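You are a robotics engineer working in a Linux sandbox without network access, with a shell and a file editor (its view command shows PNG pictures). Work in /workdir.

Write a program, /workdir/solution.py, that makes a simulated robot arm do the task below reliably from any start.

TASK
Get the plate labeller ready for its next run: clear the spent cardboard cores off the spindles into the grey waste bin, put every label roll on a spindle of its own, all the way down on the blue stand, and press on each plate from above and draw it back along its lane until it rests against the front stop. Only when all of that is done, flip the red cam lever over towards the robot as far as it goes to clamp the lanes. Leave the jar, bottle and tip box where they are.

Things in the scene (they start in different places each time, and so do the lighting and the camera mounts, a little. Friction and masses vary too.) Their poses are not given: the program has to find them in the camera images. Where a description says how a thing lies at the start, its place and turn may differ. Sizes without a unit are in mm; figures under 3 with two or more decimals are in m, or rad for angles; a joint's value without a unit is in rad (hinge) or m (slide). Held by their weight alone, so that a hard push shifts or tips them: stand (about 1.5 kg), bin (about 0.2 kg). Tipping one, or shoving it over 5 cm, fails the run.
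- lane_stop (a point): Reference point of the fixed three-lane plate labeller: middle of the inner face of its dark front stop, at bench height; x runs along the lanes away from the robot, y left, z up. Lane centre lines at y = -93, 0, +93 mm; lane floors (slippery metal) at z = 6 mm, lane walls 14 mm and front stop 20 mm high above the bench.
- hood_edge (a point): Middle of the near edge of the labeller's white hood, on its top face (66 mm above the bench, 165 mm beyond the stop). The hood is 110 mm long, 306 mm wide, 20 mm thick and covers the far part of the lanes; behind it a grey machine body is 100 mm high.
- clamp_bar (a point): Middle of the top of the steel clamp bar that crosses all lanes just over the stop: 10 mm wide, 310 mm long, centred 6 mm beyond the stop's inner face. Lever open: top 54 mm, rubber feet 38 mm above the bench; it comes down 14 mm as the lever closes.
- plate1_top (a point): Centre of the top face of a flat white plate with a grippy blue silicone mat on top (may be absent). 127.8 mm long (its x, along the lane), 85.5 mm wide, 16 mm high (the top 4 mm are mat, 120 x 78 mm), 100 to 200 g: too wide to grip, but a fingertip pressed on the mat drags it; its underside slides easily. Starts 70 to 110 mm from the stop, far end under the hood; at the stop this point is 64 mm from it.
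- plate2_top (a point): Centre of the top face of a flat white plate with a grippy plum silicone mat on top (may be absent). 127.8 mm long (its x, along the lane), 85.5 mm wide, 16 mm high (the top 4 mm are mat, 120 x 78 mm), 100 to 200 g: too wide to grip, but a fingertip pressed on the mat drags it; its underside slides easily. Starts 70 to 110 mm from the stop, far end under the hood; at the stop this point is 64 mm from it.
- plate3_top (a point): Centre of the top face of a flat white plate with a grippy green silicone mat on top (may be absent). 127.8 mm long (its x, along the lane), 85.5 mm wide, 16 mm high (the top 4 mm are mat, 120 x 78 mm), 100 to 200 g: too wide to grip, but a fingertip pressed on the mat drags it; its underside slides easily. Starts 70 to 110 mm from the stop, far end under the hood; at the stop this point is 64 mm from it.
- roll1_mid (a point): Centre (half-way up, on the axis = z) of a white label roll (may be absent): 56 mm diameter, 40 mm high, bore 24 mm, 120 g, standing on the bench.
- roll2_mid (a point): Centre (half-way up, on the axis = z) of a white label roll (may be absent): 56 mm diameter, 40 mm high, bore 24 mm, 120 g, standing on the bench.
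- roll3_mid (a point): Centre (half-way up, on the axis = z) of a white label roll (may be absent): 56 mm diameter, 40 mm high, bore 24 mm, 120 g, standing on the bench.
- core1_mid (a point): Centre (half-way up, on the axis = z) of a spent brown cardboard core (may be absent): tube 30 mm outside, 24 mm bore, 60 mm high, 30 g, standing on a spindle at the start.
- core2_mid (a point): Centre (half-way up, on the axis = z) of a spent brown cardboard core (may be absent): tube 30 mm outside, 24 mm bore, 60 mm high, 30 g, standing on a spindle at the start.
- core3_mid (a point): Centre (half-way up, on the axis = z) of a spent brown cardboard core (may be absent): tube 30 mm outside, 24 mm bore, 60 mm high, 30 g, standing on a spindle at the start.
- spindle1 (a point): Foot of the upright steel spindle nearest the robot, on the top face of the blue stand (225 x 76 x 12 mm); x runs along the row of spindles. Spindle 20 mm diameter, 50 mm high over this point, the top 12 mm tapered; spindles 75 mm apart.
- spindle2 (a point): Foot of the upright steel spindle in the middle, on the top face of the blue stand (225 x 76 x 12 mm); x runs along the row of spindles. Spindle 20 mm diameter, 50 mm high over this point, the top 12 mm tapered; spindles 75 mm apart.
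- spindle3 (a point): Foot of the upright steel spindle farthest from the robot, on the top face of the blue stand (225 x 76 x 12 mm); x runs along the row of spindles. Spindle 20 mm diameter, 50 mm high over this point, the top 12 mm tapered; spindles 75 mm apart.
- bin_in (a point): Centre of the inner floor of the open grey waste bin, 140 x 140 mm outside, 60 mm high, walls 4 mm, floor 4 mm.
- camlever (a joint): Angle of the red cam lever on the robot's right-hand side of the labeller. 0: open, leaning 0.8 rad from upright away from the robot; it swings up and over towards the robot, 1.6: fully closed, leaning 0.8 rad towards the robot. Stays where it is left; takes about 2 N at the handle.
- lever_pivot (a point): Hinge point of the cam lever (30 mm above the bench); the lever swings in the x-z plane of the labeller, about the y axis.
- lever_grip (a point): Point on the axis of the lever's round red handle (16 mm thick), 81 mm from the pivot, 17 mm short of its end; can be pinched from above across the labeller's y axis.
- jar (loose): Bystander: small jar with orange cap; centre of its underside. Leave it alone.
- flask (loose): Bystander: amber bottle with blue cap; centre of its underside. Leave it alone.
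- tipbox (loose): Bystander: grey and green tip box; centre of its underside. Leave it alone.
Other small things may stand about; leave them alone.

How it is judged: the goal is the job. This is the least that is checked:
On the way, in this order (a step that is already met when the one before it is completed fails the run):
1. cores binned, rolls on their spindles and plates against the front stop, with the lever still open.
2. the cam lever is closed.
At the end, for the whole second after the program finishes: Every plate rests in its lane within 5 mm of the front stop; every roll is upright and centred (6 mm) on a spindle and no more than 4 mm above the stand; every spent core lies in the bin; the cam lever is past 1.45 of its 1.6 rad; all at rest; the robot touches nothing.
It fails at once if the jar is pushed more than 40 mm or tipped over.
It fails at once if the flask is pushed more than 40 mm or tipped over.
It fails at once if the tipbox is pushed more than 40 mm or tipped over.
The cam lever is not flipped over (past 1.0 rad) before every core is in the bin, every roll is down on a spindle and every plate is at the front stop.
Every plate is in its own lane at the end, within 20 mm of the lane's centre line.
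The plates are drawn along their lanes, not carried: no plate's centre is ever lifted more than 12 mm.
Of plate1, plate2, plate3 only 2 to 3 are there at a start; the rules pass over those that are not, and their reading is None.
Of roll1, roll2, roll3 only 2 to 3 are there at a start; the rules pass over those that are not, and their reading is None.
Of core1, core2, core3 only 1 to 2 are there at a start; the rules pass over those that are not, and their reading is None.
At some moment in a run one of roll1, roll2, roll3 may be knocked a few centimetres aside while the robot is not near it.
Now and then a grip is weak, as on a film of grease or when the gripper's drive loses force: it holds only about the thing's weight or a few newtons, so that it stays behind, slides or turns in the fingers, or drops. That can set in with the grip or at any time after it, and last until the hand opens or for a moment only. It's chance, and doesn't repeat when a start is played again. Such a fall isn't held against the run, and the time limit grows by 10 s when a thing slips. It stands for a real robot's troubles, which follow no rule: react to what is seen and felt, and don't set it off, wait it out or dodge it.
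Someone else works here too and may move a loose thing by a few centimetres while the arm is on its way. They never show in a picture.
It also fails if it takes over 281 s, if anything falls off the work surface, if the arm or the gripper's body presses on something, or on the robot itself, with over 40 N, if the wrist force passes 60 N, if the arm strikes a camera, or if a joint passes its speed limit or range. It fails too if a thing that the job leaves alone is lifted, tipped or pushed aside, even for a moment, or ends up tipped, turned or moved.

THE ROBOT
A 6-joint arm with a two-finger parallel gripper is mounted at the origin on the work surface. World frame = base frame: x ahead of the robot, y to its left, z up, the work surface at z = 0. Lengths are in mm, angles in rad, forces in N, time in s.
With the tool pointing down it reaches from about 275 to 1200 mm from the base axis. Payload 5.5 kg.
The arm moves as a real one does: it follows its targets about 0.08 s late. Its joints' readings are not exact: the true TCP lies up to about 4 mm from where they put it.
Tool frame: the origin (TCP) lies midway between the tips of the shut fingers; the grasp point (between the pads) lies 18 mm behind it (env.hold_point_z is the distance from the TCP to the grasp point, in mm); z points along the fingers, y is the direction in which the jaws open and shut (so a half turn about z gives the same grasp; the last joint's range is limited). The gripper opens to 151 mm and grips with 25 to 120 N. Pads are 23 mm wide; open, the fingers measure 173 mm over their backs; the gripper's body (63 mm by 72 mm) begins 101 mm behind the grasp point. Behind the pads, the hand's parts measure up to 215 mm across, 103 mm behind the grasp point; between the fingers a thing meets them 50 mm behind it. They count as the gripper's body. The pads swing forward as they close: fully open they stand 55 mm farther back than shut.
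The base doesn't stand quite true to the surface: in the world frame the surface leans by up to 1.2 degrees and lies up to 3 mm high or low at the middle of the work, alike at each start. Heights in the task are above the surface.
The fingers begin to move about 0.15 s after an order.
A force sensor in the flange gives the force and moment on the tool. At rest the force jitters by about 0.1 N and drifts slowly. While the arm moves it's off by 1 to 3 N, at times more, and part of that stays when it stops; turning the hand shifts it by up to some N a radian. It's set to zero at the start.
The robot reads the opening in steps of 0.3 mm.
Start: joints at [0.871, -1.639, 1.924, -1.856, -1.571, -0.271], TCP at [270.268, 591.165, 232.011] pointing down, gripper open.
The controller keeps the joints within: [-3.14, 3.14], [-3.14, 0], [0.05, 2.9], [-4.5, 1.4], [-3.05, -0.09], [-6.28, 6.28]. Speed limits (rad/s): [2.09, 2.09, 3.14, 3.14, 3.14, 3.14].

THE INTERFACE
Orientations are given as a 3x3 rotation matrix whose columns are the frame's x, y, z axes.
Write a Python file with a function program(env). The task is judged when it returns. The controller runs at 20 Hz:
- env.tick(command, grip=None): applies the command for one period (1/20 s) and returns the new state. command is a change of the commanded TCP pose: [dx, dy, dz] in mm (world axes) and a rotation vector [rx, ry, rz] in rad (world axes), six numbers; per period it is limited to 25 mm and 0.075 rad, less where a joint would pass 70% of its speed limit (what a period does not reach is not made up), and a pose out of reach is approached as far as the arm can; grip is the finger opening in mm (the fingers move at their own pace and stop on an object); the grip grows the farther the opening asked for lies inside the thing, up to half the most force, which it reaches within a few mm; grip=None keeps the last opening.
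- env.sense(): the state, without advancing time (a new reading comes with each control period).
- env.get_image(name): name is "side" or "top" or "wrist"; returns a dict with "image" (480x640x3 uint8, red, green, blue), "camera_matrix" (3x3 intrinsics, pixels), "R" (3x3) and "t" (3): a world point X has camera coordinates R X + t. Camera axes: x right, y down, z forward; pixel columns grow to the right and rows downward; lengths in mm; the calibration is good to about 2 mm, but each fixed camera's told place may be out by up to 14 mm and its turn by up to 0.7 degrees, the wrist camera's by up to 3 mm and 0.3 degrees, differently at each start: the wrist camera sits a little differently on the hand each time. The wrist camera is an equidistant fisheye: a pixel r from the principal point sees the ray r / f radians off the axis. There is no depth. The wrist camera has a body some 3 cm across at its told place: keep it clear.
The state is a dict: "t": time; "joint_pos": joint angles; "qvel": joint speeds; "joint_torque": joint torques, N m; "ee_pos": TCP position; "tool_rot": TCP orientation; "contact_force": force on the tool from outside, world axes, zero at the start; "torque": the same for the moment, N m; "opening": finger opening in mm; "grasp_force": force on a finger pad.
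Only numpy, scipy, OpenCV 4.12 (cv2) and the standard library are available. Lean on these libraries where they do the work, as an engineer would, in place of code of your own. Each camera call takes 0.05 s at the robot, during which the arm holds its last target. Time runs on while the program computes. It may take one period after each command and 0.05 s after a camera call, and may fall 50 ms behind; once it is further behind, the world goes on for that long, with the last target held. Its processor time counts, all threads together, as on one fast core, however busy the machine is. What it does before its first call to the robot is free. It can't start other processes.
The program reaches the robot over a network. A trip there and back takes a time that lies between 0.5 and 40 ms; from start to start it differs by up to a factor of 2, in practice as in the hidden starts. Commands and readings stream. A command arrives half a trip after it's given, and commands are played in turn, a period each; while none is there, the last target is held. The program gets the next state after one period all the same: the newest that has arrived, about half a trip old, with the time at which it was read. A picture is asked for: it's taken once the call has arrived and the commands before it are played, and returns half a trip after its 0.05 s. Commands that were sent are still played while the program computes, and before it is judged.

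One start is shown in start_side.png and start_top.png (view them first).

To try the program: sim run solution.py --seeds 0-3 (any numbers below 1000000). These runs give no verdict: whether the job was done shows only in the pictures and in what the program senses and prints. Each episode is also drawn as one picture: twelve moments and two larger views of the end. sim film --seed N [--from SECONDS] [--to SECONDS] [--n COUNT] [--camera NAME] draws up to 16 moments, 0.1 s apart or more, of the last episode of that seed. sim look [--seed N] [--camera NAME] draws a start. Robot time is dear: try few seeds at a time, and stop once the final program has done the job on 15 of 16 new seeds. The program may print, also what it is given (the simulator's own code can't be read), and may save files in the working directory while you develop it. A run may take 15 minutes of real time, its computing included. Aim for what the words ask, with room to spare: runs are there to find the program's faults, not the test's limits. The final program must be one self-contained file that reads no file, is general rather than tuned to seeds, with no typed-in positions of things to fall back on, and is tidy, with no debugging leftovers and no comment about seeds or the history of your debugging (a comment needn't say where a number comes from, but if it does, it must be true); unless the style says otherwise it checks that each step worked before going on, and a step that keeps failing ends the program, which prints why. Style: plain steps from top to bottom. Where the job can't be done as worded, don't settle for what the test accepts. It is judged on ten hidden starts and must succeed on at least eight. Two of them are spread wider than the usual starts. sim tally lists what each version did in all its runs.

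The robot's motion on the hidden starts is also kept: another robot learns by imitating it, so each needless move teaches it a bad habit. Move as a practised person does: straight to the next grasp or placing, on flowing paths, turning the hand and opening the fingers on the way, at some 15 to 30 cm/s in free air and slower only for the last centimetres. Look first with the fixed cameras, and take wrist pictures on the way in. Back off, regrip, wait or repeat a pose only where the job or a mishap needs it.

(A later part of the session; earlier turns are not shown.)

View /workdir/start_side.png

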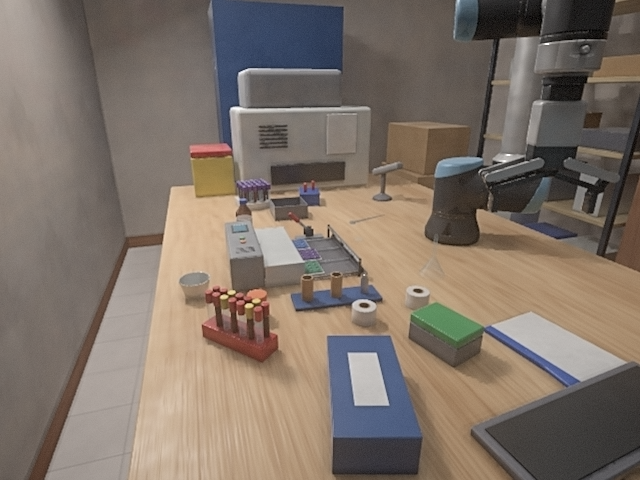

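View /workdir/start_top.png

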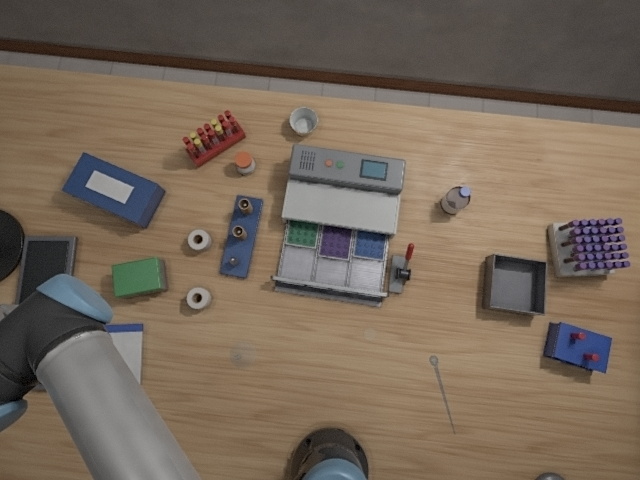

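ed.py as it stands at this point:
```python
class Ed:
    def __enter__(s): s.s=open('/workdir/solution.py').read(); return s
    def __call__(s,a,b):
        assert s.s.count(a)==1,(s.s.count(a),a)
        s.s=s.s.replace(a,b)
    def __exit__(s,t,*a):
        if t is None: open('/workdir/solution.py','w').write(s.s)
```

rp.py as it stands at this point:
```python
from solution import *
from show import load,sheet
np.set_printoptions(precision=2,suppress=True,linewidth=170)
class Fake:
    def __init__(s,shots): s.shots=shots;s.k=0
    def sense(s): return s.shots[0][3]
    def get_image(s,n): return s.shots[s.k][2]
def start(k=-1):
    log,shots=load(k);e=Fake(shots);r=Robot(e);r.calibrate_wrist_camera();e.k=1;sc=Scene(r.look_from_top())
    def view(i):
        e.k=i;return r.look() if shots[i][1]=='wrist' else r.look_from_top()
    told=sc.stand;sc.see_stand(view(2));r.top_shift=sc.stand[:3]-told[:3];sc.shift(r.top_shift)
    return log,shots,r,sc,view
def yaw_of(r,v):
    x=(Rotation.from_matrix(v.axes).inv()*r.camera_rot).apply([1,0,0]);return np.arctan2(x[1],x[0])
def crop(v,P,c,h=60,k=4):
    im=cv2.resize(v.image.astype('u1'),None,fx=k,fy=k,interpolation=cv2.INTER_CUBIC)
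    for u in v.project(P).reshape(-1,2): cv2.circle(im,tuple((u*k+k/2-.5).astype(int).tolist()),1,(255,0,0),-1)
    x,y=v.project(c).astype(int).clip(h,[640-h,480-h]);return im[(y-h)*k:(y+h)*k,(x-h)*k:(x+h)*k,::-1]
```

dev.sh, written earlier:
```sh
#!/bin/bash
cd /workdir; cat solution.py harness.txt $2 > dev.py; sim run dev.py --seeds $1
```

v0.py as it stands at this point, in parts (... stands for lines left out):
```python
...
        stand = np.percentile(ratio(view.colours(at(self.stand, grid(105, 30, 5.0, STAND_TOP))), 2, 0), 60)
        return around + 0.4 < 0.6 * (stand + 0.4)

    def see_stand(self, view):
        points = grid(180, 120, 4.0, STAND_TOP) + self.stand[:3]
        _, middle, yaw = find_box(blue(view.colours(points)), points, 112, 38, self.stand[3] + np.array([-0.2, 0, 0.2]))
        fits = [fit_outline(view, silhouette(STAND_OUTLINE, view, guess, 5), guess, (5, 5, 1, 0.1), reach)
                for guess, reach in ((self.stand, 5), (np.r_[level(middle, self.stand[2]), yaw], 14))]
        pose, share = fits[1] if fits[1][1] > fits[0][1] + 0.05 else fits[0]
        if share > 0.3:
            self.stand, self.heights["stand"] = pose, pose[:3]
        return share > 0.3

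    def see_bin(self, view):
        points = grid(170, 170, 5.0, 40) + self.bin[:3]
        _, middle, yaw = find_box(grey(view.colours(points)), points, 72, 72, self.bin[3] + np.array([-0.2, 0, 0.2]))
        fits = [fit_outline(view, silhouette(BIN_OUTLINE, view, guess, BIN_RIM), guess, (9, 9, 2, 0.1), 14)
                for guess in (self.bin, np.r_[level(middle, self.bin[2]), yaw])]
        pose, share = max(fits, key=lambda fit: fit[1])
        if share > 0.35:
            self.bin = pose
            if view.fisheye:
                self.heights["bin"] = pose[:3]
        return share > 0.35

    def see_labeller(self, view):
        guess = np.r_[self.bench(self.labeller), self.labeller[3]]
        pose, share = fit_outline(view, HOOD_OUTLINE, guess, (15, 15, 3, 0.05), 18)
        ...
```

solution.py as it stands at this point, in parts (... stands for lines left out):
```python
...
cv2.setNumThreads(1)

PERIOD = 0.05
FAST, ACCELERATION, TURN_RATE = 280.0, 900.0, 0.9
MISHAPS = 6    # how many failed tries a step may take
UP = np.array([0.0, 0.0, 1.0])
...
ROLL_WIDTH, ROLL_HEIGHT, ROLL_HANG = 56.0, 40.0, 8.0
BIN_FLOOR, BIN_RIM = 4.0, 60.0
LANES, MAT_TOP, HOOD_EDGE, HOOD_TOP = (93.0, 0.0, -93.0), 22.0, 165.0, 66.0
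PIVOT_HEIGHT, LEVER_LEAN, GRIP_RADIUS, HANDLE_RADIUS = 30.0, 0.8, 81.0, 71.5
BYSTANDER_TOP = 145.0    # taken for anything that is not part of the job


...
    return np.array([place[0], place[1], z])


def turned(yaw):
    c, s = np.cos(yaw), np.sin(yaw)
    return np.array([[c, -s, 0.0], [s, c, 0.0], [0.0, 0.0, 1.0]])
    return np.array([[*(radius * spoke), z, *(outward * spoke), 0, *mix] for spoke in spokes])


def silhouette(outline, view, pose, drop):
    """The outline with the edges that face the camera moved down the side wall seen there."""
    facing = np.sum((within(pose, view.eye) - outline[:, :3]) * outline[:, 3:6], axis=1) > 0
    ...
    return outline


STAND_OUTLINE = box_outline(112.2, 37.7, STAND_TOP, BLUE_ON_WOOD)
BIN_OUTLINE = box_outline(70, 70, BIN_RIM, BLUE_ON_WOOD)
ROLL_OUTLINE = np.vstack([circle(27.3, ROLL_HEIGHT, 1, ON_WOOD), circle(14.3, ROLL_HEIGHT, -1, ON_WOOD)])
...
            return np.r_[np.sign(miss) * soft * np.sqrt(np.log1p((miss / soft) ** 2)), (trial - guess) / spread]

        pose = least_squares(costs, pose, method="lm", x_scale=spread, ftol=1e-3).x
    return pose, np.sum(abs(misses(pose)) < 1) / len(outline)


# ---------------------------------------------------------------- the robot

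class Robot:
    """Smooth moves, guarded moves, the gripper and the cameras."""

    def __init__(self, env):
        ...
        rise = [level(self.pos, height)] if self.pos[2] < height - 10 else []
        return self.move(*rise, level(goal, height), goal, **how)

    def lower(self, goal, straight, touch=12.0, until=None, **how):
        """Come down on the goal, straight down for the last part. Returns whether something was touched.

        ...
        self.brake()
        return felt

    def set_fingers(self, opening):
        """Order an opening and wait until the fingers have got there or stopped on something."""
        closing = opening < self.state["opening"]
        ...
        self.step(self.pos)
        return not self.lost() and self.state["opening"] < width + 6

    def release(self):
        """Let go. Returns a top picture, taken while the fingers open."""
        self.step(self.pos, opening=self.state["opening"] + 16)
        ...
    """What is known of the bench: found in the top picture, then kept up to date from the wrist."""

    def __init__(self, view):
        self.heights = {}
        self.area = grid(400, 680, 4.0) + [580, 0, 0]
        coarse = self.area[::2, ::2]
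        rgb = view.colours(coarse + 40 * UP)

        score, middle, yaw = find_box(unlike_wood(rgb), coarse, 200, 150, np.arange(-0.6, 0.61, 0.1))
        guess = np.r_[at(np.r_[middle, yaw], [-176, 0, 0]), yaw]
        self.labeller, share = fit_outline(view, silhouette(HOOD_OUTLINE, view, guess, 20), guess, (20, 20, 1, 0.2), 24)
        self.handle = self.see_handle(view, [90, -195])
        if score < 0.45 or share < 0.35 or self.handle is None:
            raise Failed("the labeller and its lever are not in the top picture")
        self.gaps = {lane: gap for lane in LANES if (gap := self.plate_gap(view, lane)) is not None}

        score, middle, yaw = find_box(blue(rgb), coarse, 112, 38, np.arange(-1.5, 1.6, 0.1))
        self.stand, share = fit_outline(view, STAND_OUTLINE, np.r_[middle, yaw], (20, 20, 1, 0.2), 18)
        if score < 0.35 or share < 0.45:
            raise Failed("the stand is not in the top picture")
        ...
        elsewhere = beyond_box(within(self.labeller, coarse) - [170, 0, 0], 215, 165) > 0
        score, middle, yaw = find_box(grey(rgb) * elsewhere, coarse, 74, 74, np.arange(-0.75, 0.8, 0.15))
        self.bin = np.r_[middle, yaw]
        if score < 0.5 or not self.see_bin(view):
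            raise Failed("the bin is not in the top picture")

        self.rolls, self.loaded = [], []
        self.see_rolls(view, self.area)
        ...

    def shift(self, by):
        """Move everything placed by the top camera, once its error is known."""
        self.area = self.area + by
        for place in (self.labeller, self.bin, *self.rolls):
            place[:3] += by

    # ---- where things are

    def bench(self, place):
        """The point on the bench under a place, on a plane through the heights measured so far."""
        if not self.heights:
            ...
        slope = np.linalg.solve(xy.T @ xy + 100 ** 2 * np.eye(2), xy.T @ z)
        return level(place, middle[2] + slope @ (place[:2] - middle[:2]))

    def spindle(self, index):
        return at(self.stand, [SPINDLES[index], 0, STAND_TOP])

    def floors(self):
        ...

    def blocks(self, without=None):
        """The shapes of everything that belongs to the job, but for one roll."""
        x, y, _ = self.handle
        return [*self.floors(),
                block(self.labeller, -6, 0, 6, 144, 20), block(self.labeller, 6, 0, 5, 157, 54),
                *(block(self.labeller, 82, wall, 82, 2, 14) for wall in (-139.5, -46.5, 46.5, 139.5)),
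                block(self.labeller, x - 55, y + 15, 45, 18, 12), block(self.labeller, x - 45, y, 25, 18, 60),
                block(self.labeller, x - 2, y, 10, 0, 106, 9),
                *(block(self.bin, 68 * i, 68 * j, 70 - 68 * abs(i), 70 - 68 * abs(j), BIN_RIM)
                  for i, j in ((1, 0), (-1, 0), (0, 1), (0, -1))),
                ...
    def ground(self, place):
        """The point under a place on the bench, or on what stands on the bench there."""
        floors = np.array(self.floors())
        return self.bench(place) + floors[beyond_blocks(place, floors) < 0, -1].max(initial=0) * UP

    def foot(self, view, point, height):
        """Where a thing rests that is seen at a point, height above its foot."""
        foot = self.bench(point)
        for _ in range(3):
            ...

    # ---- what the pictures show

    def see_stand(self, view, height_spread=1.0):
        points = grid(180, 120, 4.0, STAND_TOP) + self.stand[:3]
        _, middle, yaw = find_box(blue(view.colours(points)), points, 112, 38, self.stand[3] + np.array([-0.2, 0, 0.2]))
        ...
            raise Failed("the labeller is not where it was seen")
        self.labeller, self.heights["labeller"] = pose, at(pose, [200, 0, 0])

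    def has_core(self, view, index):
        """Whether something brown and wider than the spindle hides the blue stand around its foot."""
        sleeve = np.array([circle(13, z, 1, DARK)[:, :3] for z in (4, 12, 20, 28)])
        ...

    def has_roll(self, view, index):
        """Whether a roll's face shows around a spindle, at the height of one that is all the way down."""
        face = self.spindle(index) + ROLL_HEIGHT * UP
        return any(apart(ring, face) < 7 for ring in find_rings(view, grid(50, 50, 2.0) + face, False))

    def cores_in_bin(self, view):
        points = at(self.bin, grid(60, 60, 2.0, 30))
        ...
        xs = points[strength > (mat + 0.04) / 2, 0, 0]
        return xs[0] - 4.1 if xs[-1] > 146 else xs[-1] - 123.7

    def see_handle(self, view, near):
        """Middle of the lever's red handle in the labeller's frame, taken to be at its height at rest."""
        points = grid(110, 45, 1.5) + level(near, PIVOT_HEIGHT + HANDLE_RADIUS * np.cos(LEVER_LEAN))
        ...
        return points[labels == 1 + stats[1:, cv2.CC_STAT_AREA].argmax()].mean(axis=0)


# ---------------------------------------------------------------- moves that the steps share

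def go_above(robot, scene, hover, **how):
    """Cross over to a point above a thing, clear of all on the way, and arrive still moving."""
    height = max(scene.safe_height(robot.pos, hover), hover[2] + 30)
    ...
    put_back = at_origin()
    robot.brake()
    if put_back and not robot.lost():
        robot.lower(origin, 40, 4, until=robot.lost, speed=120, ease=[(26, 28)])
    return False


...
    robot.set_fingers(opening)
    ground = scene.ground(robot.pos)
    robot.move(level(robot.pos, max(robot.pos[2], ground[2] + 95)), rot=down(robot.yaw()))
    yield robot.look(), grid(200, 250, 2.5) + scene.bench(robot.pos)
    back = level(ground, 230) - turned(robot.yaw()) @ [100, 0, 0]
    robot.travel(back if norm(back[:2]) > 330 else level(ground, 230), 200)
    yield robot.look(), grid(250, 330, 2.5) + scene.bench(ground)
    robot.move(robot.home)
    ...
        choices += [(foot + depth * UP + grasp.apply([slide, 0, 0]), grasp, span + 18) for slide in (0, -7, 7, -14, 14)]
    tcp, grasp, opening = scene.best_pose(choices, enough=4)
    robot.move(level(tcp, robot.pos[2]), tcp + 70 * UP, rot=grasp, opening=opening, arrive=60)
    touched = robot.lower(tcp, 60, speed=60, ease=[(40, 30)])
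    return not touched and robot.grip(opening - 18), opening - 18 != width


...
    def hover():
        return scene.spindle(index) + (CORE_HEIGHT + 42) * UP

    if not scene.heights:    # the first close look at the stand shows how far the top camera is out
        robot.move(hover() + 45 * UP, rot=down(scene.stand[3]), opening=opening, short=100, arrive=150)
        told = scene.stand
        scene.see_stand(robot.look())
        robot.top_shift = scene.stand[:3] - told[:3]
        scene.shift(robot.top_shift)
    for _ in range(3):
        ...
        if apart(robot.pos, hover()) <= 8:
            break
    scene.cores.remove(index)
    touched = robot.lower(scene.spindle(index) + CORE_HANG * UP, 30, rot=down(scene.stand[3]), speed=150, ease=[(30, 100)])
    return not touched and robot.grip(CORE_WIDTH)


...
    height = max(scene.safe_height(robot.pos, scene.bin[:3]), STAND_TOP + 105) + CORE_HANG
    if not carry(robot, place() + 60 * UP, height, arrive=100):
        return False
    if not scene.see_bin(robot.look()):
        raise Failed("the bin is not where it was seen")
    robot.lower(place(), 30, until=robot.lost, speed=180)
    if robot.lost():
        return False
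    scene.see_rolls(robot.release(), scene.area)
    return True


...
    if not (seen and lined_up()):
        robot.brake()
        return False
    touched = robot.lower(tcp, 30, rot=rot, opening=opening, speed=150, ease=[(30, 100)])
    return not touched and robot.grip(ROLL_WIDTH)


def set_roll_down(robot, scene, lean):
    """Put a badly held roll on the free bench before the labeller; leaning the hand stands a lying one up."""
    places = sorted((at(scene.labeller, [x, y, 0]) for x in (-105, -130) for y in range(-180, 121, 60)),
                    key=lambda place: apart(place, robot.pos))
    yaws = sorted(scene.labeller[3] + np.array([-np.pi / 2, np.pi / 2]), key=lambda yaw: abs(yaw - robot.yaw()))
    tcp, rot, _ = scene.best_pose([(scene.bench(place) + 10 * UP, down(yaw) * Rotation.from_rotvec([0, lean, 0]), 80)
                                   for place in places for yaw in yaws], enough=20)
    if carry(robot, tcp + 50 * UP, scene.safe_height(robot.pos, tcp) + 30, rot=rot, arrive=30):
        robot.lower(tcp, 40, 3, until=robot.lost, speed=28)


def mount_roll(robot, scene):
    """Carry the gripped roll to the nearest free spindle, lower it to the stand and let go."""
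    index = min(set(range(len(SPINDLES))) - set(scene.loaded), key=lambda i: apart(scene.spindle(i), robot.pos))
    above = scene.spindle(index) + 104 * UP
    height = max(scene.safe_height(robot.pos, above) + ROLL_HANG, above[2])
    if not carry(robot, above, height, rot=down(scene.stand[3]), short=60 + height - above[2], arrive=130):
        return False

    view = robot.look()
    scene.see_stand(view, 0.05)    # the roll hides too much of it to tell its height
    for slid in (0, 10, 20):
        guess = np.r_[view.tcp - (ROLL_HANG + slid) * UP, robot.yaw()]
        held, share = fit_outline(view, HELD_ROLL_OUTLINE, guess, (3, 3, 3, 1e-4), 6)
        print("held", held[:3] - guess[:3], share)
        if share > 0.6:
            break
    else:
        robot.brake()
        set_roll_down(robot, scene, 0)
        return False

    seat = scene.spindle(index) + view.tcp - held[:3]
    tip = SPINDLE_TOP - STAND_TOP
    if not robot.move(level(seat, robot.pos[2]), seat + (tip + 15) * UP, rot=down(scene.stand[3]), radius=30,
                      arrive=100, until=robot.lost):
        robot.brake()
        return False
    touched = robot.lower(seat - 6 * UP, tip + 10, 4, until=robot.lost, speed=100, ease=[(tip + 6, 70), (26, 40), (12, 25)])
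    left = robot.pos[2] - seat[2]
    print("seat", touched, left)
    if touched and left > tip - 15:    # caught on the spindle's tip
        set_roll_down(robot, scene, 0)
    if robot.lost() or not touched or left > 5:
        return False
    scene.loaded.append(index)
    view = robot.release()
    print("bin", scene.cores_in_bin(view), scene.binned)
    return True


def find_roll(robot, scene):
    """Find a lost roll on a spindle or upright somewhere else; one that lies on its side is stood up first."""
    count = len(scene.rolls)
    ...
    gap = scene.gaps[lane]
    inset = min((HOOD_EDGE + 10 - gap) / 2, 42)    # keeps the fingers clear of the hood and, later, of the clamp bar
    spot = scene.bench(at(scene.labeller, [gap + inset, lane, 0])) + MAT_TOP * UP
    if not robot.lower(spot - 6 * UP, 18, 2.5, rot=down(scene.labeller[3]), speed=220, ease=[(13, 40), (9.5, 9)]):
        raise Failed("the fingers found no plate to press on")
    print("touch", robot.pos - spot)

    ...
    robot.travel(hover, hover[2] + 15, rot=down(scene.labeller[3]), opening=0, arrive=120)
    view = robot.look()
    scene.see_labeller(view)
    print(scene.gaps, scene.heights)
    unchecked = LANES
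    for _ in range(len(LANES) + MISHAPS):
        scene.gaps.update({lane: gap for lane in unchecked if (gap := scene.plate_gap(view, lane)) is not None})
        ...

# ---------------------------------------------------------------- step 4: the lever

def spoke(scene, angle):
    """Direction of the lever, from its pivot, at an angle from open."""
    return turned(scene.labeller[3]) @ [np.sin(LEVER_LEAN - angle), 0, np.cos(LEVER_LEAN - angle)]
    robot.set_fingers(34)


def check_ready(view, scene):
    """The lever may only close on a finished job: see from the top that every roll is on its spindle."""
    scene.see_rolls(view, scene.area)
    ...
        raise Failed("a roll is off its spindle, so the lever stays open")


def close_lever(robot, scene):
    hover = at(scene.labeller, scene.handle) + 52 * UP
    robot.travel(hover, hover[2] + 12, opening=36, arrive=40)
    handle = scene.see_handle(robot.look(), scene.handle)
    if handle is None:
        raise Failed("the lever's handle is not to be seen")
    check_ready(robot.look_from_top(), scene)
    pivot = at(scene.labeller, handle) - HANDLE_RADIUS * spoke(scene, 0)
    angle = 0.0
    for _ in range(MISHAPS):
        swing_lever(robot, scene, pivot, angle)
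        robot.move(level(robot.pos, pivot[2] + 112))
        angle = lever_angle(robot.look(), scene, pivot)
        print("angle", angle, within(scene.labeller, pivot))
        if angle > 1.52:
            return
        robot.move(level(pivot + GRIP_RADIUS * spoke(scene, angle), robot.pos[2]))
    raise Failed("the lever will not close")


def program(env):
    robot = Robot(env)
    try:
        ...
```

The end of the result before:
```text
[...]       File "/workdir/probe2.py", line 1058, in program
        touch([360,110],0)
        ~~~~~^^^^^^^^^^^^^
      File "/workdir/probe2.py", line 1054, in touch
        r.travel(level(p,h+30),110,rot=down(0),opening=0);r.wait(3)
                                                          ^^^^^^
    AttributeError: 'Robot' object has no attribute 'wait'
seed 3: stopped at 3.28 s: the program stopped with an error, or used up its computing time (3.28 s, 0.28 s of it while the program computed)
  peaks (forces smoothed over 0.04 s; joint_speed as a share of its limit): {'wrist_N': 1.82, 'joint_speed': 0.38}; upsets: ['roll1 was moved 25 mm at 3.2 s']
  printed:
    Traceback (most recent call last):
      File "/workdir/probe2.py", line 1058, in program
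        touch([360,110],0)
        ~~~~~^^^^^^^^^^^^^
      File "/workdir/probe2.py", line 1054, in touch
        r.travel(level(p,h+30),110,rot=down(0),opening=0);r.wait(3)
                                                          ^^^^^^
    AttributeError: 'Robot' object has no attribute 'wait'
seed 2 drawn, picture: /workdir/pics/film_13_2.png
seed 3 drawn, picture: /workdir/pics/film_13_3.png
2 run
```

```bash
cd /workdir; sed -i 's/r.wait(\([0-9]\))/[r.step(r.pos) for _ in range(\1)]/g' probe2.txt; cat solution.py probe2.txt > probe2.py; sim run probe2.py --seeds 2-3
```

```text
seed 2: ran (16.49 s, 0.38 s of it while the program computed)
  peaks (forces smoothed over 0.04 s; joint_speed as a share of its limit): {'wrist_N': 13.81, 'joint_speed': 0.38}; upsets: ['roll1 was moved 19 mm at 1.8 s']
  printed:
    [[ 359.8  110.    28.4]
     [ 698.9   -9.7   -2.4]
     [ 680.4 -229.    -4.3]
     [ 329.9 -199.9   28.4]] [-0.0897  0.0112 10.4824] [ 0.4  -0.56  0.56 -0.39]
seed 3: ran (18.1 s, 0.33 s of it while the program computed)
  peaks (forces smoothed over 0.04 s; joint_speed as a share of its limit): {'wrist_N': 41.77, 'joint_speed': 0.38}; upsets: ['roll1 was moved 25 mm at 3.2 s']
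  printed:
    [[ 360.2  110.     1.2]
     [ 733.5   63.8   -1.9]
     [ 737.4 -156.3   -4. ]
     [ 329.9 -199.9   28.4]] [-0.0467 -0.0524  3.0406] [ 5.   -6.95  6.51 -4.56]
seed 2 drawn, picture: /workdir/pics/film_15_2.png
seed 3 drawn, picture: /workdir/pics/film_15_3.png
2 run
```

```bash
cd /workdir; python3 - <<'E'
from ed import Ed
with Ed() as rep:
    a=rep.s.index('    def lower(self');b=rep.s.index('    def set_fingers')
    rep.s=rep.s[:a]+'''    def felt(self, force):
        """Whether something pushes up on the tool; the reading drifts, so it is compared with a moment ago."""
        return self.forces[-1][2] - np.median([past[2] for past in self.forces[-8:-1]]) > force

    def ease_off(self):
        self.step(level(self.pos, self.state["ee_pos"][2] - 0.3))
        self.velocity = np.zeros(3)

    def lower(self, goal, straight, until=lambda: False, **how):
        """Come down on the goal, straight down for the last part. Returns False if blocked or cut off."""
        entry = goal + min(straight + 12, self.pos[2] - goal[2]) * UP
        if self.move(entry, goal, radius=12, until=lambda: self.felt(12) or until(), **how):
            return True
        if self.felt(12):
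            self.ease_off()
        self.brake()
        return False

    def touch_down(self, depth):
        """Creep down by at most depth, until something is felt. Returns whether it was."""
        for period in range(round(depth / CREEP / PERIOD)):
            self.step(self.pos - CREEP * PERIOD * UP)
            if self.felt(2.5 if period > 2 else 6):
                self.ease_off()
                return True
        return False

'''+rep.s[b:]
    rep('FAST, ACCELERATION, TURN_RATE = 280.0, 900.0, 0.9','FAST, CREEP, ACCELERATION, TURN_RATE = 280.0, 9.0, 900.0, 0.9')
E
sed -i 's/r.lower(level(p,h-12),20,2.5,speed=60,ease=\[(22,8)\])/r.lower(level(p,h+9),20,speed=60);r.touch_down(20)/' probe2.txt; cat solution.py probe2.txt harness.txt > probe2.py; sim run probe2.py --seeds 3-4;  python3 - <<'E'
from rp import *
for k in (-1,-2):
  log,_=load(k)
  for w,c,g,s in log:
    if np.linalg.norm(s['contact_force'])>12: print(k,w,round(s['t'],2),c[:3],s['ee_pos'],s['contact_force'])
E
```

```text
seed 3: ran (19.47 s, 0.36 s of it while the program computed)
  peaks (forces smoothed over 0.04 s; joint_speed as a share of its limit): {'wrist_N': 53.81, 'joint_speed': 0.38}; upsets: ['roll1 was moved 25 mm at 3.2 s']
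  printed:
    [[ 360.2  110.     1.2]
     [ 733.6   63.7   -1.9]
     [ 737.4 -156.3   -4. ]
     [ 330.1 -200.3   -1.5]] [-0.   0.  -1.2] [ 0. -0.  0. -0.]
seed 4: ran (19.5 s, 0.48 s of it while the program computed)
  peaks (forces smoothed over 0.04 s; joint_speed as a share of its limit): {'wrist_N': 53.13, 'joint_speed': 0.38}
  printed:
    [[ 360.1  110.     1.2]
     [ 708.4  -31.2   -2.6]
     [ 688.9 -250.4   -4.5]
     [ 330.1 -200.2   -1.5]] [-0.   0.  -1.2] [-0.  0. -0.  0.]
seed 3 drawn, picture: /workdir/pics/film_17_3.png
seed 4 drawn, picture: /workdir/pics/film_17_4.png
2 run
-1 touch/touch_down/step 5.08 [ 0.    0.   -0.45] [360.1  109.99   1.08] [-16.62   6.88  33.48]
-1 touch/touch_down/ease_off/step 5.12 [0.   0.   0.78] [360.17 109.94   1.  ] [-28.81   8.44  55.34]
-1 touch/step 5.17 [0. 0. 0.] [360.18 109.95   1.14] [-20.43   7.7   37.17]
-1 touch/step 5.22 [0. 0. 0.] [360.15 109.98   1.19] [-13.86   6.55  25.93]
-1 touch/move/step 5.28 [0.   0.   1.62] [360.13 109.98   1.21] [-12.06   6.23  22.75]
-1 touch/touch_down/step 9.53 [ 0.    0.   -0.45] [708.12 -31.11  63.29] [-2.8   5.27 11.47]
-1 touch/touch_down/ease_off/step 9.57 [0.   0.   0.59] [708.35 -31.16  63.24] [-4.11  5.22 14.05]
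-1 touch/touch_down/ease_off/step 13.43 [0.   0.   0.59] [ 688.83 -250.35   61.38] [-3.38  7.44 12.79]
-1 touch/touch_down/step 17.68 [ 0.    0.   -0.45] [ 330.05 -200.16   -1.63] [-6.68 13.86 26.84]
-1 touch/touch_down/ease_off/step 17.73 [0.   0.   0.77] [ 330.08 -200.3    -1.72] [-13.96  23.59  48.15]
-1 touch/step 17.77 [0. 0. 0.] [ 330.1  -200.3    -1.59] [-9.64 18.89 33.48]
-1 touch/step 17.82 [0. 0. 0.] [ 330.09 -200.22   -1.53] [-6.43 13.67 22.03]
-1 touch/move/step 17.88 [0.   0.   1.62] [ 330.08 -200.21   -1.51] [-5.43 12.04 18.6 ]
-2 touch/touch_down/step 4.95 [ 0.    0.   -0.45] [360.09 109.96   1.07] [-17.72   0.44  33.81]
-2 touch/touch_down/ease_off/step 5.0 [0.   0.   0.77] [360.18 109.92   1.  ] [-29.72   1.88  55.25]
-2 touch/step 5.05 [0. 0. 0.] [360.21 109.95   1.16] [-21.18   1.05  37.22]
-2 touch/step 5.1 [0. 0. 0.] [360.16 109.97   1.19] [-14.75  -0.02  26.39]
-2 touch/move/step 5.15 [0.   0.   1.62] [360.15 109.98   1.21] [-12.72  -0.1   22.83]
-2 touch/touch_down/step 9.35 [ 0.    0.   -0.45] [733.35  63.78  64.01] [-5.89 -0.84 13.  ]
-2 touch/touch_down/ease_off/step 9.4 [0.   0.   0.86] [733.55  63.77  63.96] [-7.31 -0.93 17.87]
-2 touch/touch_down/ease_off/step 13.2 [0.   0.   0.59] [ 737.29 -156.27   61.87] [-3.78  0.06 11.46]
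-2 touch/touch_down/step 17.65 [ 0.    0.   -0.45] [ 330.04 -200.17   -1.64] [-7.18  7.68 26.4 ]
-2 touch/touch_down/ease_off/step 17.7 [0.   0.   0.76] [ 330.07 -200.31   -1.74] [-14.06  17.4   48.17]
-2 touch/step 17.75 [0. 0. 0.] [ 330.11 -200.33   -1.58] [-10.32  12.8   33.79]
-2 touch/step 17.8 [0. 0. 0.] [ 330.1  -200.26   -1.52] [-7.07  7.75 22.37]
-2 touch/move/step 17.85 [0.   0.   1.62] [ 330.07 -200.22   -1.52] [-5.75  6.49 19.34]
```

```bash
cd /workdir; python3 - <<'E'
from ed import Ed
import re
with Ed() as rep:
    def cut(a,b,new=''):
        i=rep.s.index(a);j=rep.s.index(b,i);rep.s=rep.s[:i]+new+rep.s[j:]
    rep('''PIVOT_HEIGHT, LEVER_LEAN, GRIP_RADIUS, HANDLE_RADIUS = 30.0, 0.8, 81.0, 71.5
''','''PIVOT = np.array([70.0, -192.0, 30.0])    # the lever's hinge in the labeller's own frame
LEVER_LEAN, GRIP_RADIUS, HANDLE_RADIUS = 0.8, 81.0, 73.0
''')
    rep('''def turned(yaw):''','''def bench(place):
    """The point on the bench under a place. The bench's lean in the robot's frame was measured by touch."""
    return level(place, 3.3 - 0.008 * place[0] + 0.0095 * place[1])


def on_bench(pose):
    return np.r_[bench(pose), pose[3]]


def turned(yaw):''')
    cut('    def bench(self, place):','    def spindle(self')
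    rep.s=rep.s.replace('scene.bench(','bench(').replace('self.bench(','bench(')
    rep('        self.heights = {}\n','')
    rep('return at(self.stand, [SPINDLES[index], 0, STAND_TOP])','return bench(at(self.stand, [SPINDLES[index], 0, 0])) + STAND_TOP * UP')
    rep('''        guess = np.r_[at(np.r_[middle, yaw], [-176, 0, 0]), yaw]
        self.labeller, share = fit_outline(view, silhouette(HOOD_OUTLINE, view, guess, 20), guess, (20, 20, 1, 0.2), 24)
        self.handle = self.see_handle(view, [90, -195])
        if score < 0.45 or share < 0.35 or self.handle is None:
            raise Failed("the labeller and its lever are not in the top picture")''','''        guess = np.r_[at(np.r_[middle, yaw], [-176, 0, 0]), yaw]
        self.labeller, share = fit_on_bench(view, HOOD_OUTLINE, guess, 20, 24)
        if score < 0.45 or share < 0.35:
            raise Failed("the labeller is not in the top picture")''')
    rep('fit_outline(view, STAND_OUTLINE, np.r_[middle, yaw], (20, 20, 1, 0.2), 18)','fit_on_bench(view, STAND_OUTLINE, np.r_[middle, yaw], 5, 18)')
    cut('def silhouette(','STAND_OUTLINE =')
    rep('''

# ---------------------------------------------------------------- the robot
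''','''

def fit_on_bench(view, outline, guess, wall, reach):
    """Fit a thing that stands on the bench. Its edges that face the camera show lower, by the wall seen there."""
    guess = on_bench(guess)
    seen = outline.copy()
    seen[np.sum((within(guess, view.eye) - outline[:, :3]) * outline[:, 3:6], axis=1) > 0, 2] -= wall
    pose, share = fit_outline(view, seen, guess, (reach, reach, 0.01, 0.1), reach)
    return on_bench(pose), share


# ---------------------------------------------------------------- the robot
''')
    rep('''        self.area = self.area + by
        for place in (self.labeller, self.bin, *self.rolls):
            place[:3] += by
''','''        self.area = self.area + by
        for place in (self.labeller, self.bin, *self.rolls):
            place[:3] = bench(place[:3] + by)
''')
    rep('        x, y, _ = self.handle\n','        x, y, _ = PIVOT\n')
    rep('''                block(self.labeller, x - 55, y + 15, 45, 18, 12), block(self.labeller, x - 45, y, 25, 18, 60),
                block(self.labeller, x - 2, y, 10, 0, 106, 9),''','''                block(self.labeller, x, y + 12, 48, 18, 12), block(self.labeller, x, y, 16, 18, 45),
                block(self.labeller, x + 40, y, 25, 0, 125, 9),''')
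    cut('    def see_stand(','    def has_core(','''    def see_stand(self, view):
        points = grid(180, 120, 4.0, STAND_TOP) + self.stand[:3]
        _, middle, yaw = find_box(blue(view.colours(points)), points, 112, 38, self.stand[3] + np.array([-0.2, 0, 0.2]))
        stayed = fit_on_bench(view, STAND_OUTLINE, self.stand, 5, 5)
        moved = fit_on_bench(view, STAND_OUTLINE, np.r_[middle, yaw], 5, 14)
        self.stand, share = moved if moved[1] > stayed[1] + 0.05 else stayed
        if share < 0.25:
            raise Failed("the stand is not where it was seen")

    def see_bin(self, view):
        points = grid(170, 170, 5.0, 40) + self.bin[:3]
        _, middle, yaw = find_box(grey(view.colours(points)), points, 72, 72, self.bin[3] + np.array([-0.2, 0, 0.2]))
        fits = [fit_on_bench(view, BIN_OUTLINE, guess, BIN_RIM, 14) for guess in (self.bin, np.r_[middle, yaw])]
        self.bin, share = max(fits, key=lambda fit: fit[1])
        if share < 0.25:
            raise Failed("the bin is not to be seen")

    def see_labeller(self, view):
        self.labeller, share = fit_on_bench(view, HOOD_OUTLINE, self.labeller, 20, 18)
        if share < 0.35:
            raise Failed("the labeller is not where it was seen")

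''')
    rep('''        if score < 0.5 or not self.see_bin(view):
            raise Failed("the bin is not in the top picture")
''','''        if score < 0.5:
            raise Failed("the bin is not in the top picture")
        self.see_bin(view)
''')
    rep('''    if not scene.see_bin(robot.look()):
        raise Failed("the bin is not where it was seen")
''','''    scene.see_bin(robot.look())
''')
    rep('''        face = self.spindle(index) + ROLL_HEIGHT * UP
        return any(apart(ring, face) < 7 for ring in find_rings(view, grid(50, 50, 2.0) + face, False))
''','''        foot = self.spindle(index)
        face = np.array([circle(radius, ROLL_HEIGHT, 1, ON_WOOD)[:, :3] for radius in (18, 21, 24)])
        pose, share = fit_outline(view, ROLL_OUTLINE, np.r_[foot, 0], (5, 5, 0.01, 1e-4), 6)
        return share > 0.3 and apart(pose, foot) < 9 and white(view.colours(at(pose, face))).mean() > 0.7
''')
    cut('    def see_handle(','\n\n# ---------------------------------------------------------------- moves','''    def spoke(self, angle):
        """Direction of the lever, from its pivot, at an angle from open."""
        return turned(self.labeller[3]) @ [np.sin(LEVER_LEAN - angle), 0, np.cos(LEVER_LEAN - angle)]

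    def lever_angle(self, view):
        """The angle at which the red handle would show where it does."""
        points = at(self.labeller, grid(90, 30, 1.5, 60) + PIVOT)
        count, labels, stats, _ = cv2.connectedComponentsWithStats((red(view.colours(points)) > 0.7).astype(np.uint8))
        if count < 2 or stats[1:, cv2.CC_STAT_AREA].max() < 50:
            raise Failed("the lever's handle is not to be seen")
        seen = view.project(points[labels == 1 + stats[1:, cv2.CC_STAT_AREA].argmax()].mean(axis=0))
        angles = np.arange(0, 1.7, 0.01)
        handles = at(self.labeller, PIVOT) + HANDLE_RADIUS * np.array([self.spoke(angle) for angle in angles])
        return angles[norm(view.project(handles) - seen).argmin()]
''')
    rep('''    return pose, np.sum(abs(misses(pose)) < 1) / len(outline)''','''    return pose, np.sum(abs(misses(pose)) < max(1, 0.8 / pixel)) / len(outline)''')
    rep('''        robot.lower(origin, 40, 4, until=robot.lost, speed=120, ease=[(26, 28)])
''','''        robot.lower(level(origin, min(origin[2] + 28, robot.pos[2])), 40, until=robot.lost, speed=120)    # it may have slid
''')
    rep('''    touched = robot.lower(tcp, 60, speed=60, ease=[(40, 30)])
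    return not touched and robot.grip(opening - 18), opening - 18 != width''','''    return robot.lower(tcp, 60, speed=60, ease=[(40, 25)]) and robot.grip(opening - 18), opening - 18 != width''')
    rep('''    if not scene.heights:    # the first''','''    if not robot.top_shift.any():    # the first''')
    rep('robot.top_shift = scene.stand[:3] - told[:3]','robot.top_shift = level(scene.stand - told, 0)')
    rep('''    touched = robot.lower(scene.spindle(index) + CORE_HANG * UP, 30, rot=down(scene.stand[3]), speed=150, ease=[(30, 100)])
    return not touched and robot.grip(CORE_WIDTH)''','''    grasp = scene.spindle(index) + CORE_HANG * UP
    return robot.lower(grasp, 30, rot=down(scene.stand[3]), speed=150, ease=[(30, 100)]) and robot.grip(CORE_WIDTH)''')
    rep('''    robot.lower(place(), 30, until=robot.lost, speed=180)
    if robot.lost():
        return False
    scene.see_rolls(robot.release(), scene.area)
''','''    if not robot.lower(place(), 30, until=robot.lost, speed=180):
        return False
    opening = robot.state["opening"] + 16
    robot.step(robot.pos, opening=opening)
    scene.see_rolls(robot.look_from_top(), scene.area)    # from here the arm hides none of the stand's side
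    robot.set_fingers(opening)
''')
    cut('    def release(self):','    def lost(')
    rep('''    touched = robot.lower(tcp, 30, rot=rot, opening=opening, speed=150, ease=[(30, 100)])
    return not touched and robot.grip(ROLL_WIDTH)''','''    return robot.lower(tcp, 30, rot=rot, opening=opening, speed=150, ease=[(30, 100)]) and robot.grip(ROLL_WIDTH)''')
    cut('def set_roll_down(','def find_roll(','''def set_roll_down(robot, scene, lean):
    """Take a badly held roll to the free bench before the labeller; leaning the hand stands a lying one up."""
    places = sorted((at(scene.labeller, [x, y, 0]) for x in (-105, -130) for y in range(-180, 121, 60)),
                    key=lambda place: apart(place, robot.pos))
    yaws = [robot.yaw()] if lean == 0 else scene.labeller[3] + np.sign(robot.yaw() + 1e-9) * np.array([np.pi, -np.pi]) / 2
    tcp, rot, _ = scene.best_pose([(bench(place) + 35 * UP, down(yaw) * Rotation.from_rotvec([0, lean, 0]), 80)
                                   for place in places for yaw in yaws], enough=20)
    carry(robot, tcp, scene.safe_height(robot.pos, tcp) + 35, rot=rot, ease=[(25, 40)], turn_by=0.7)


def held_roll(robot, view):
    """Where the foot of the gripped roll is, from the TCP, or None if it does not hang upright."""
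    for slid in (0, 8, 16, 24):
        guess = np.r_[view.tcp - (ROLL_HANG + slid) * UP, robot.yaw()]
        pose, share = fit_outline(view, HELD_ROLL_OUTLINE, guess, (3, 3, 3, 1e-4), 6)
        print("held", pose[:3] - guess[:3], slid, round(share, 2))
        if share > 0.6:
            return level(pose[:3] - view.tcp, min(pose[2] - view.tcp[2], -ROLL_HANG))
    return None


def mount_roll(robot, scene):
    """Carry the gripped roll to the nearest free spindle, lower it to the stand and let go."""
    index = min(set(range(len(SPINDLES))) - set(scene.loaded), key=lambda i: apart(scene.spindle(i), robot.pos))
    above = scene.spindle(index) + 104 * UP
    height = max(scene.safe_height(robot.pos, above) + ROLL_HANG, above[2])
    if not carry(robot, above, height, rot=down(scene.stand[3]), short=60 + height - above[2], arrive=130):
        return False

    view = robot.look()
    scene.see_stand(view)
    hang = held_roll(robot, view)
    if hang is not None:
        threaded = scene.spindle(index) - hang + 30 * UP
        if robot.lower(threaded, 30, until=robot.lost, rot=down(scene.stand[3]), speed=150, ease=[(25, 70)], arrive=60, radius=30):
            slid = held_roll(robot, robot.look())    # had it slid since, it would meet the stand early and hard
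            seat = level(threaded, scene.spindle(index)[2] + 3 - (hang[2] - 22 if slid is None else min(hang[2], slid[2])))
            if not robot.lower(seat, 30, until=robot.lost, speed=70, ease=[(6, 30)]):
                return False
            robot.set_fingers(ROLL_WIDTH + 14)
            scene.loaded.append(index)
            return True
    robot.brake()
    if not robot.lost():
        set_roll_down(robot, scene, 0)
    return False


''')
    rep('''    def lower(self, goal, straight, until=lambda: False, **how):''','''    def lower(self, goal, straight, until=lambda: False, radius=12.0, **how):''')
    rep('min(straight + 12, self.pos[2] - goal[2])','min(straight + radius, self.pos[2] - goal[2])')
    rep('self.move(entry, goal, radius=12,','self.move(entry, goal, radius=radius,')
    rep(', turn_by=0.7','')
    rep('''    if not robot.lower(spot - 6 * UP, 18, 2.5, rot=down(scene.labeller[3]), speed=220, ease=[(13, 40), (9.5, 9)]):
''','''    if not (robot.lower(spot + 3 * UP, 10, rot=down(scene.labeller[3]), speed=220, ease=[(4, 40)], arrive=CREEP)
            and robot.touch_down(10)):
''')
    rep('    print(scene.gaps, scene.heights)\n','')
    cut('def spoke(scene, angle):','def check_ready(','''def swing_lever(robot, scene, start):
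    """Pinch the handle and take it along its arc, yielding to side forces, until the end stop is felt."""
    centre = at(scene.labeller, PIVOT) - 12 * UP    # the handle sits that far up the pads
    if not robot.lower(centre + GRIP_RADIUS * scene.spoke(start), 35, speed=130):
        return
    robot.step(robot.pos, opening=13)
    robot.step(robot.pos)
    rest = robot.force()
    robot.set_fingers(13)

    sideways = turned(scene.labeller[3])[:, 1]
    angle, radius, pulls = start, GRIP_RADIUS, []
    while angle < 1.72:
        push = robot.force() - rest
        pulls.append(push @ scene.spoke(angle - np.pi / 2))
        if pulls[-1] > 22 or angle > 1.5 and pulls[-1] > np.median(pulls[-10:]) + 5:
            break
        angle += min(0.07, 0.015 + 0.4 * (angle - start), max(0.009, 0.3 * (1.56 - angle)))
        radius += 0.015 * push @ scene.spoke(angle)
        centre = centre + 0.01 * (push @ sideways) * sideways
        robot.step(centre + radius * scene.spoke(angle))
    print("lever", start, angle, radius, np.array(pulls[-8:]))
    robot.set_fingers(34)


''')
    cut('def close_lever(','def program(','''def close_lever(robot, scene):
    hover = at(scene.labeller, PIVOT + [50, 0, 112])
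    robot.travel(hover, hover[2] + 10, opening=36, arrive=40)
    angle = scene.lever_angle(robot.look())
    check_ready(robot.look_from_top(), scene)
    for _ in range(MISHAPS):
        swing_lever(robot, scene, angle)
        robot.move(level(robot.pos, hover[2]))
        angle = scene.lever_angle(robot.look())
        print("angle", angle)
        if angle > 1.52:
            return
    raise Failed("the lever will not close")


''')
E
cat > faults.txt <<'E'
_n = {}
def FAULT(s, w, c, g):
    """Open the fingers for a moment, once for each trigger, to force a drop."""
    st = s.log[-1][3] if s.log else None
    if g is not None: _n['g'] = g
    if _n.get('left', 0) > 0:
        _n['left'] -= 1
        return c, (_n['g'] if _n['left'] == 0 else None)
    for i, (name, test) in enumerate(TRIGGERS):
        if i not in _n and name in w and st['grasp_force'] > 30 and test(st['ee_pos'], st['t']):
            _n[i] = 1; _n['left'] = 2; print('INJECT', name, round(st['t'], 1), st['ee_pos'])
            return c, st['opening'] + 9
    return c, g
E
./dev.sh 2-3 | sed 's/np.float64//g'
```

```text
seed 2: ran (41.71 s, 0.77 s of it while the program computed)
  peaks (forces smoothed over 0.04 s; joint_speed as a share of its limit): {'wrist_N': 22.08, 'joint_speed': 0.35}; upsets: ['roll1 was moved 19 mm at 1.9 s']
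  printed:
    held [-0.6  0.1 -1.9] 0 0.83
    held [-0.3  0.1 -1.4] 0 0.8
    held [-0.6  0.1 -1.4] 0 0.72
    held [-0.4  0.  -0.8] 0 0.8
    held [-1.2  0.1 -2. ] 0 0.91
    held [-1.1  0.1 -1.8] 0 0.83
    {93.0: (87.9), 0.0: (81.9), -93.0: (94.4)}
    touch [ 0.   0.  -0.6]
    end -3.4927108764648436 [2.7 3.6 3.2 3.7 3.3 3.9 4.2 8.8]
    {93.0: (-1.7000000000000028), 0.0: (81.9), -93.0: (94.4)}
    touch [ 0.   0.  -0.6]
    end -3.3592269897460936 [2.4 1.9 2.7 2.9 3.  3.1 3.1 5.9]
    {93.0: (-1.7000000000000028), 0.0: (-1.2000000000000028), -93.0: (94.4)}
    touch [ 0.   0.  -0.5]
    end -4.484368133544922 [2.1 3.2 3.3 2.9 3.  2.5 3.7 7.2]
    {93.0: (-1.7000000000000028), 0.0: (-1.2000000000000028), -93.0: (-0.7000000000000028)}
    lever 0.23 1.6371389334159991 80.57283537463928 [ 6.1  5.8  6.   5.7  5.8  6.7  6.3 12.7]
    angle 1.6
    Done: cores binned, rolls loaded, plates at the stop, lever closed
seed 3: ran (49.58 s, 1.18 s of it while the program computed)
  peaks (forces smoothed over 0.04 s; joint_speed as a share of its limit): {'wrist_N': 19.43, 'joint_speed': 0.28}; upsets: ['roll1 was moved 25 mm at 1.8 s', 'roll3 knocked at 37.4 s']
  printed:
    held [-1.1  0.3 -2.7] 0 0.7
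    held [-0.9  0.2 -2.5] 0 0.72
    held [-0.5  0.  -1.4] 0 0.76
    held [-0.6  0.1 -1.7] 0 0.74
    held [-1.2  0.2 -2.7] 0 0.76
    held [-0.9  0.1 -2. ] 0 0.7
    {93.0: (87.4), 0.0: (100.4), -93.0: (74.9)}
    touch [ 0.   0.  -0.5]
    end -4.559452819824219 [2.  1.7 2.5 2.  2.2 2.  2.  5.5]
    {93.0: (-1.2000000000000028), 0.0: (100.4), -93.0: (74.9)}
    touch [ 0.   0.  -0.5]
    end -3.8431060791015623 [3.3 2.4 2.3 2.6 2.9 2.8 3.  6.6]
    {93.0: (-1.2000000000000028), 0.0: (-1.2000000000000028), -93.0: (74.9)}
    touch [ 0.   0.  -0.5]
    end -3.5093963623046873 [1.7 2.1 2.1 2.1 2.7 2.6 2.4 6.7]
    {93.0: (-1.2000000000000028), 0.0: (-1.2000000000000028), -93.0: (-0.7000000000000028)}
    lever 0.04 1.6581313048799986 81.52768398905204 [ 6.3  6.3  6.2  6.1  6.4  6.   6.3 11.3]
    angle 1.62
    Done: cores binned, rolls loaded, plates at the stop, lever closed
seed 2 drawn, picture: /workdir/pics/film_19_2.png
seed 3 drawn, picture: /workdir/pics/film_19_3.png
2 run
```

View /workdir/pics/film_19_3.png

```bash
cd /workdir; cat > f1.txt <<'E'
TRIGGERS = [('bin_core/carry', lambda p, t: p[1] < -30), ('mount_roll/carry', lambda p, t: -100 < p[1] < 0), ('mount_roll/carry', lambda p, t: 200 < p[1] < 330 and p[2] > 100)]
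E
cat faults.txt f1.txt > fx.txt; ./dev.sh 5-7 fx.txt | sed 's/np.float64//g' | grep -v -E '^    (touch|end|\{|held)'
```

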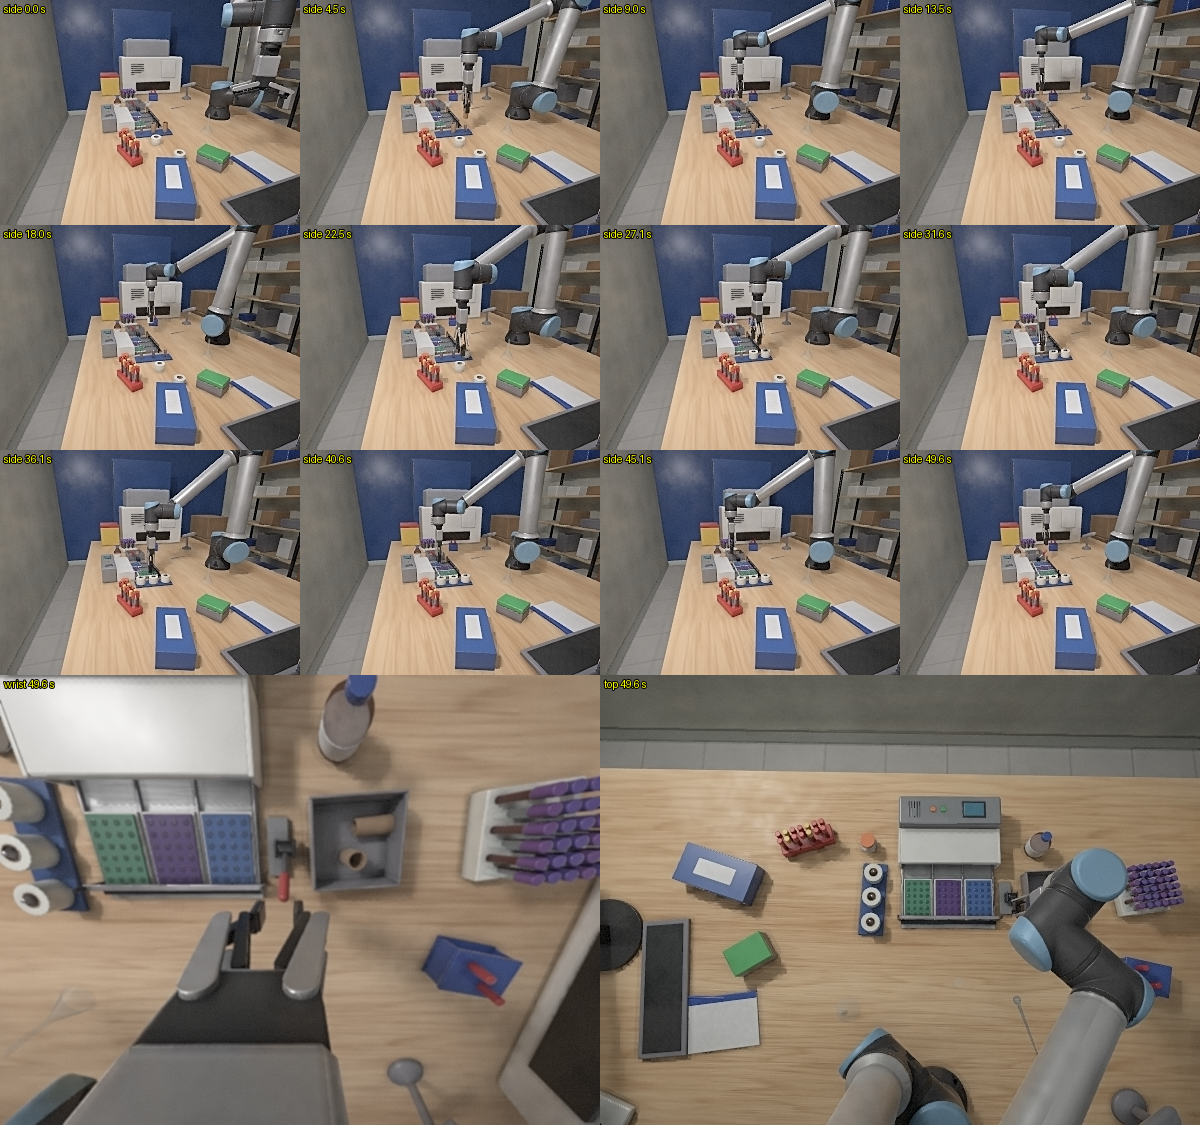

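```text
seed 5: ran (13.44 s, 1.23 s of it while the program computed)
  peaks (forces smoothed over 0.04 s; joint_speed as a share of its limit): {'wrist_N': 8.84, 'joint_speed': 0.37}
  printed:
    INJECT bin_core/carry 6.5 [513.2 -39.7 153. ]
    Mishap at 7.1 s: looking for the thing
    Stopped: a core was dropped and is nowhere to be seen
seed 6: ran (12.79 s, 0.73 s of it while the program computed)
  peaks (forces smoothed over 0.04 s; joint_speed as a share of its limit): {'wrist_N': 7.05, 'joint_speed': 0.3}
  printed:
    INJECT bin_core/carry 6.1 [612.9 -36.6 186. ]
    Mishap at 6.7 s: looking for the thing
    Stopped: a core was dropped and is nowhere to be seen
seed 7: ran (12.84 s, 1.13 s of it while the program computed)
  peaks (forces smoothed over 0.04 s; joint_speed as a share of its limit): {'wrist_N': 9.37, 'joint_speed': 0.33}
  printed:
    INJECT bin_core/carry 6.0 [565.4 -34.8 186. ]
    Mishap at 6.6 s: looking for the thing
    Stopped: a core was dropped and is nowhere to be seen
seed 5 drawn, picture: /workdir/pics/film_22_5.png
seed 6 drawn, picture: /workdir/pics/film_22_6.png
seed 7 drawn, picture: /workdir/pics/film_22_7.png
3 run
```

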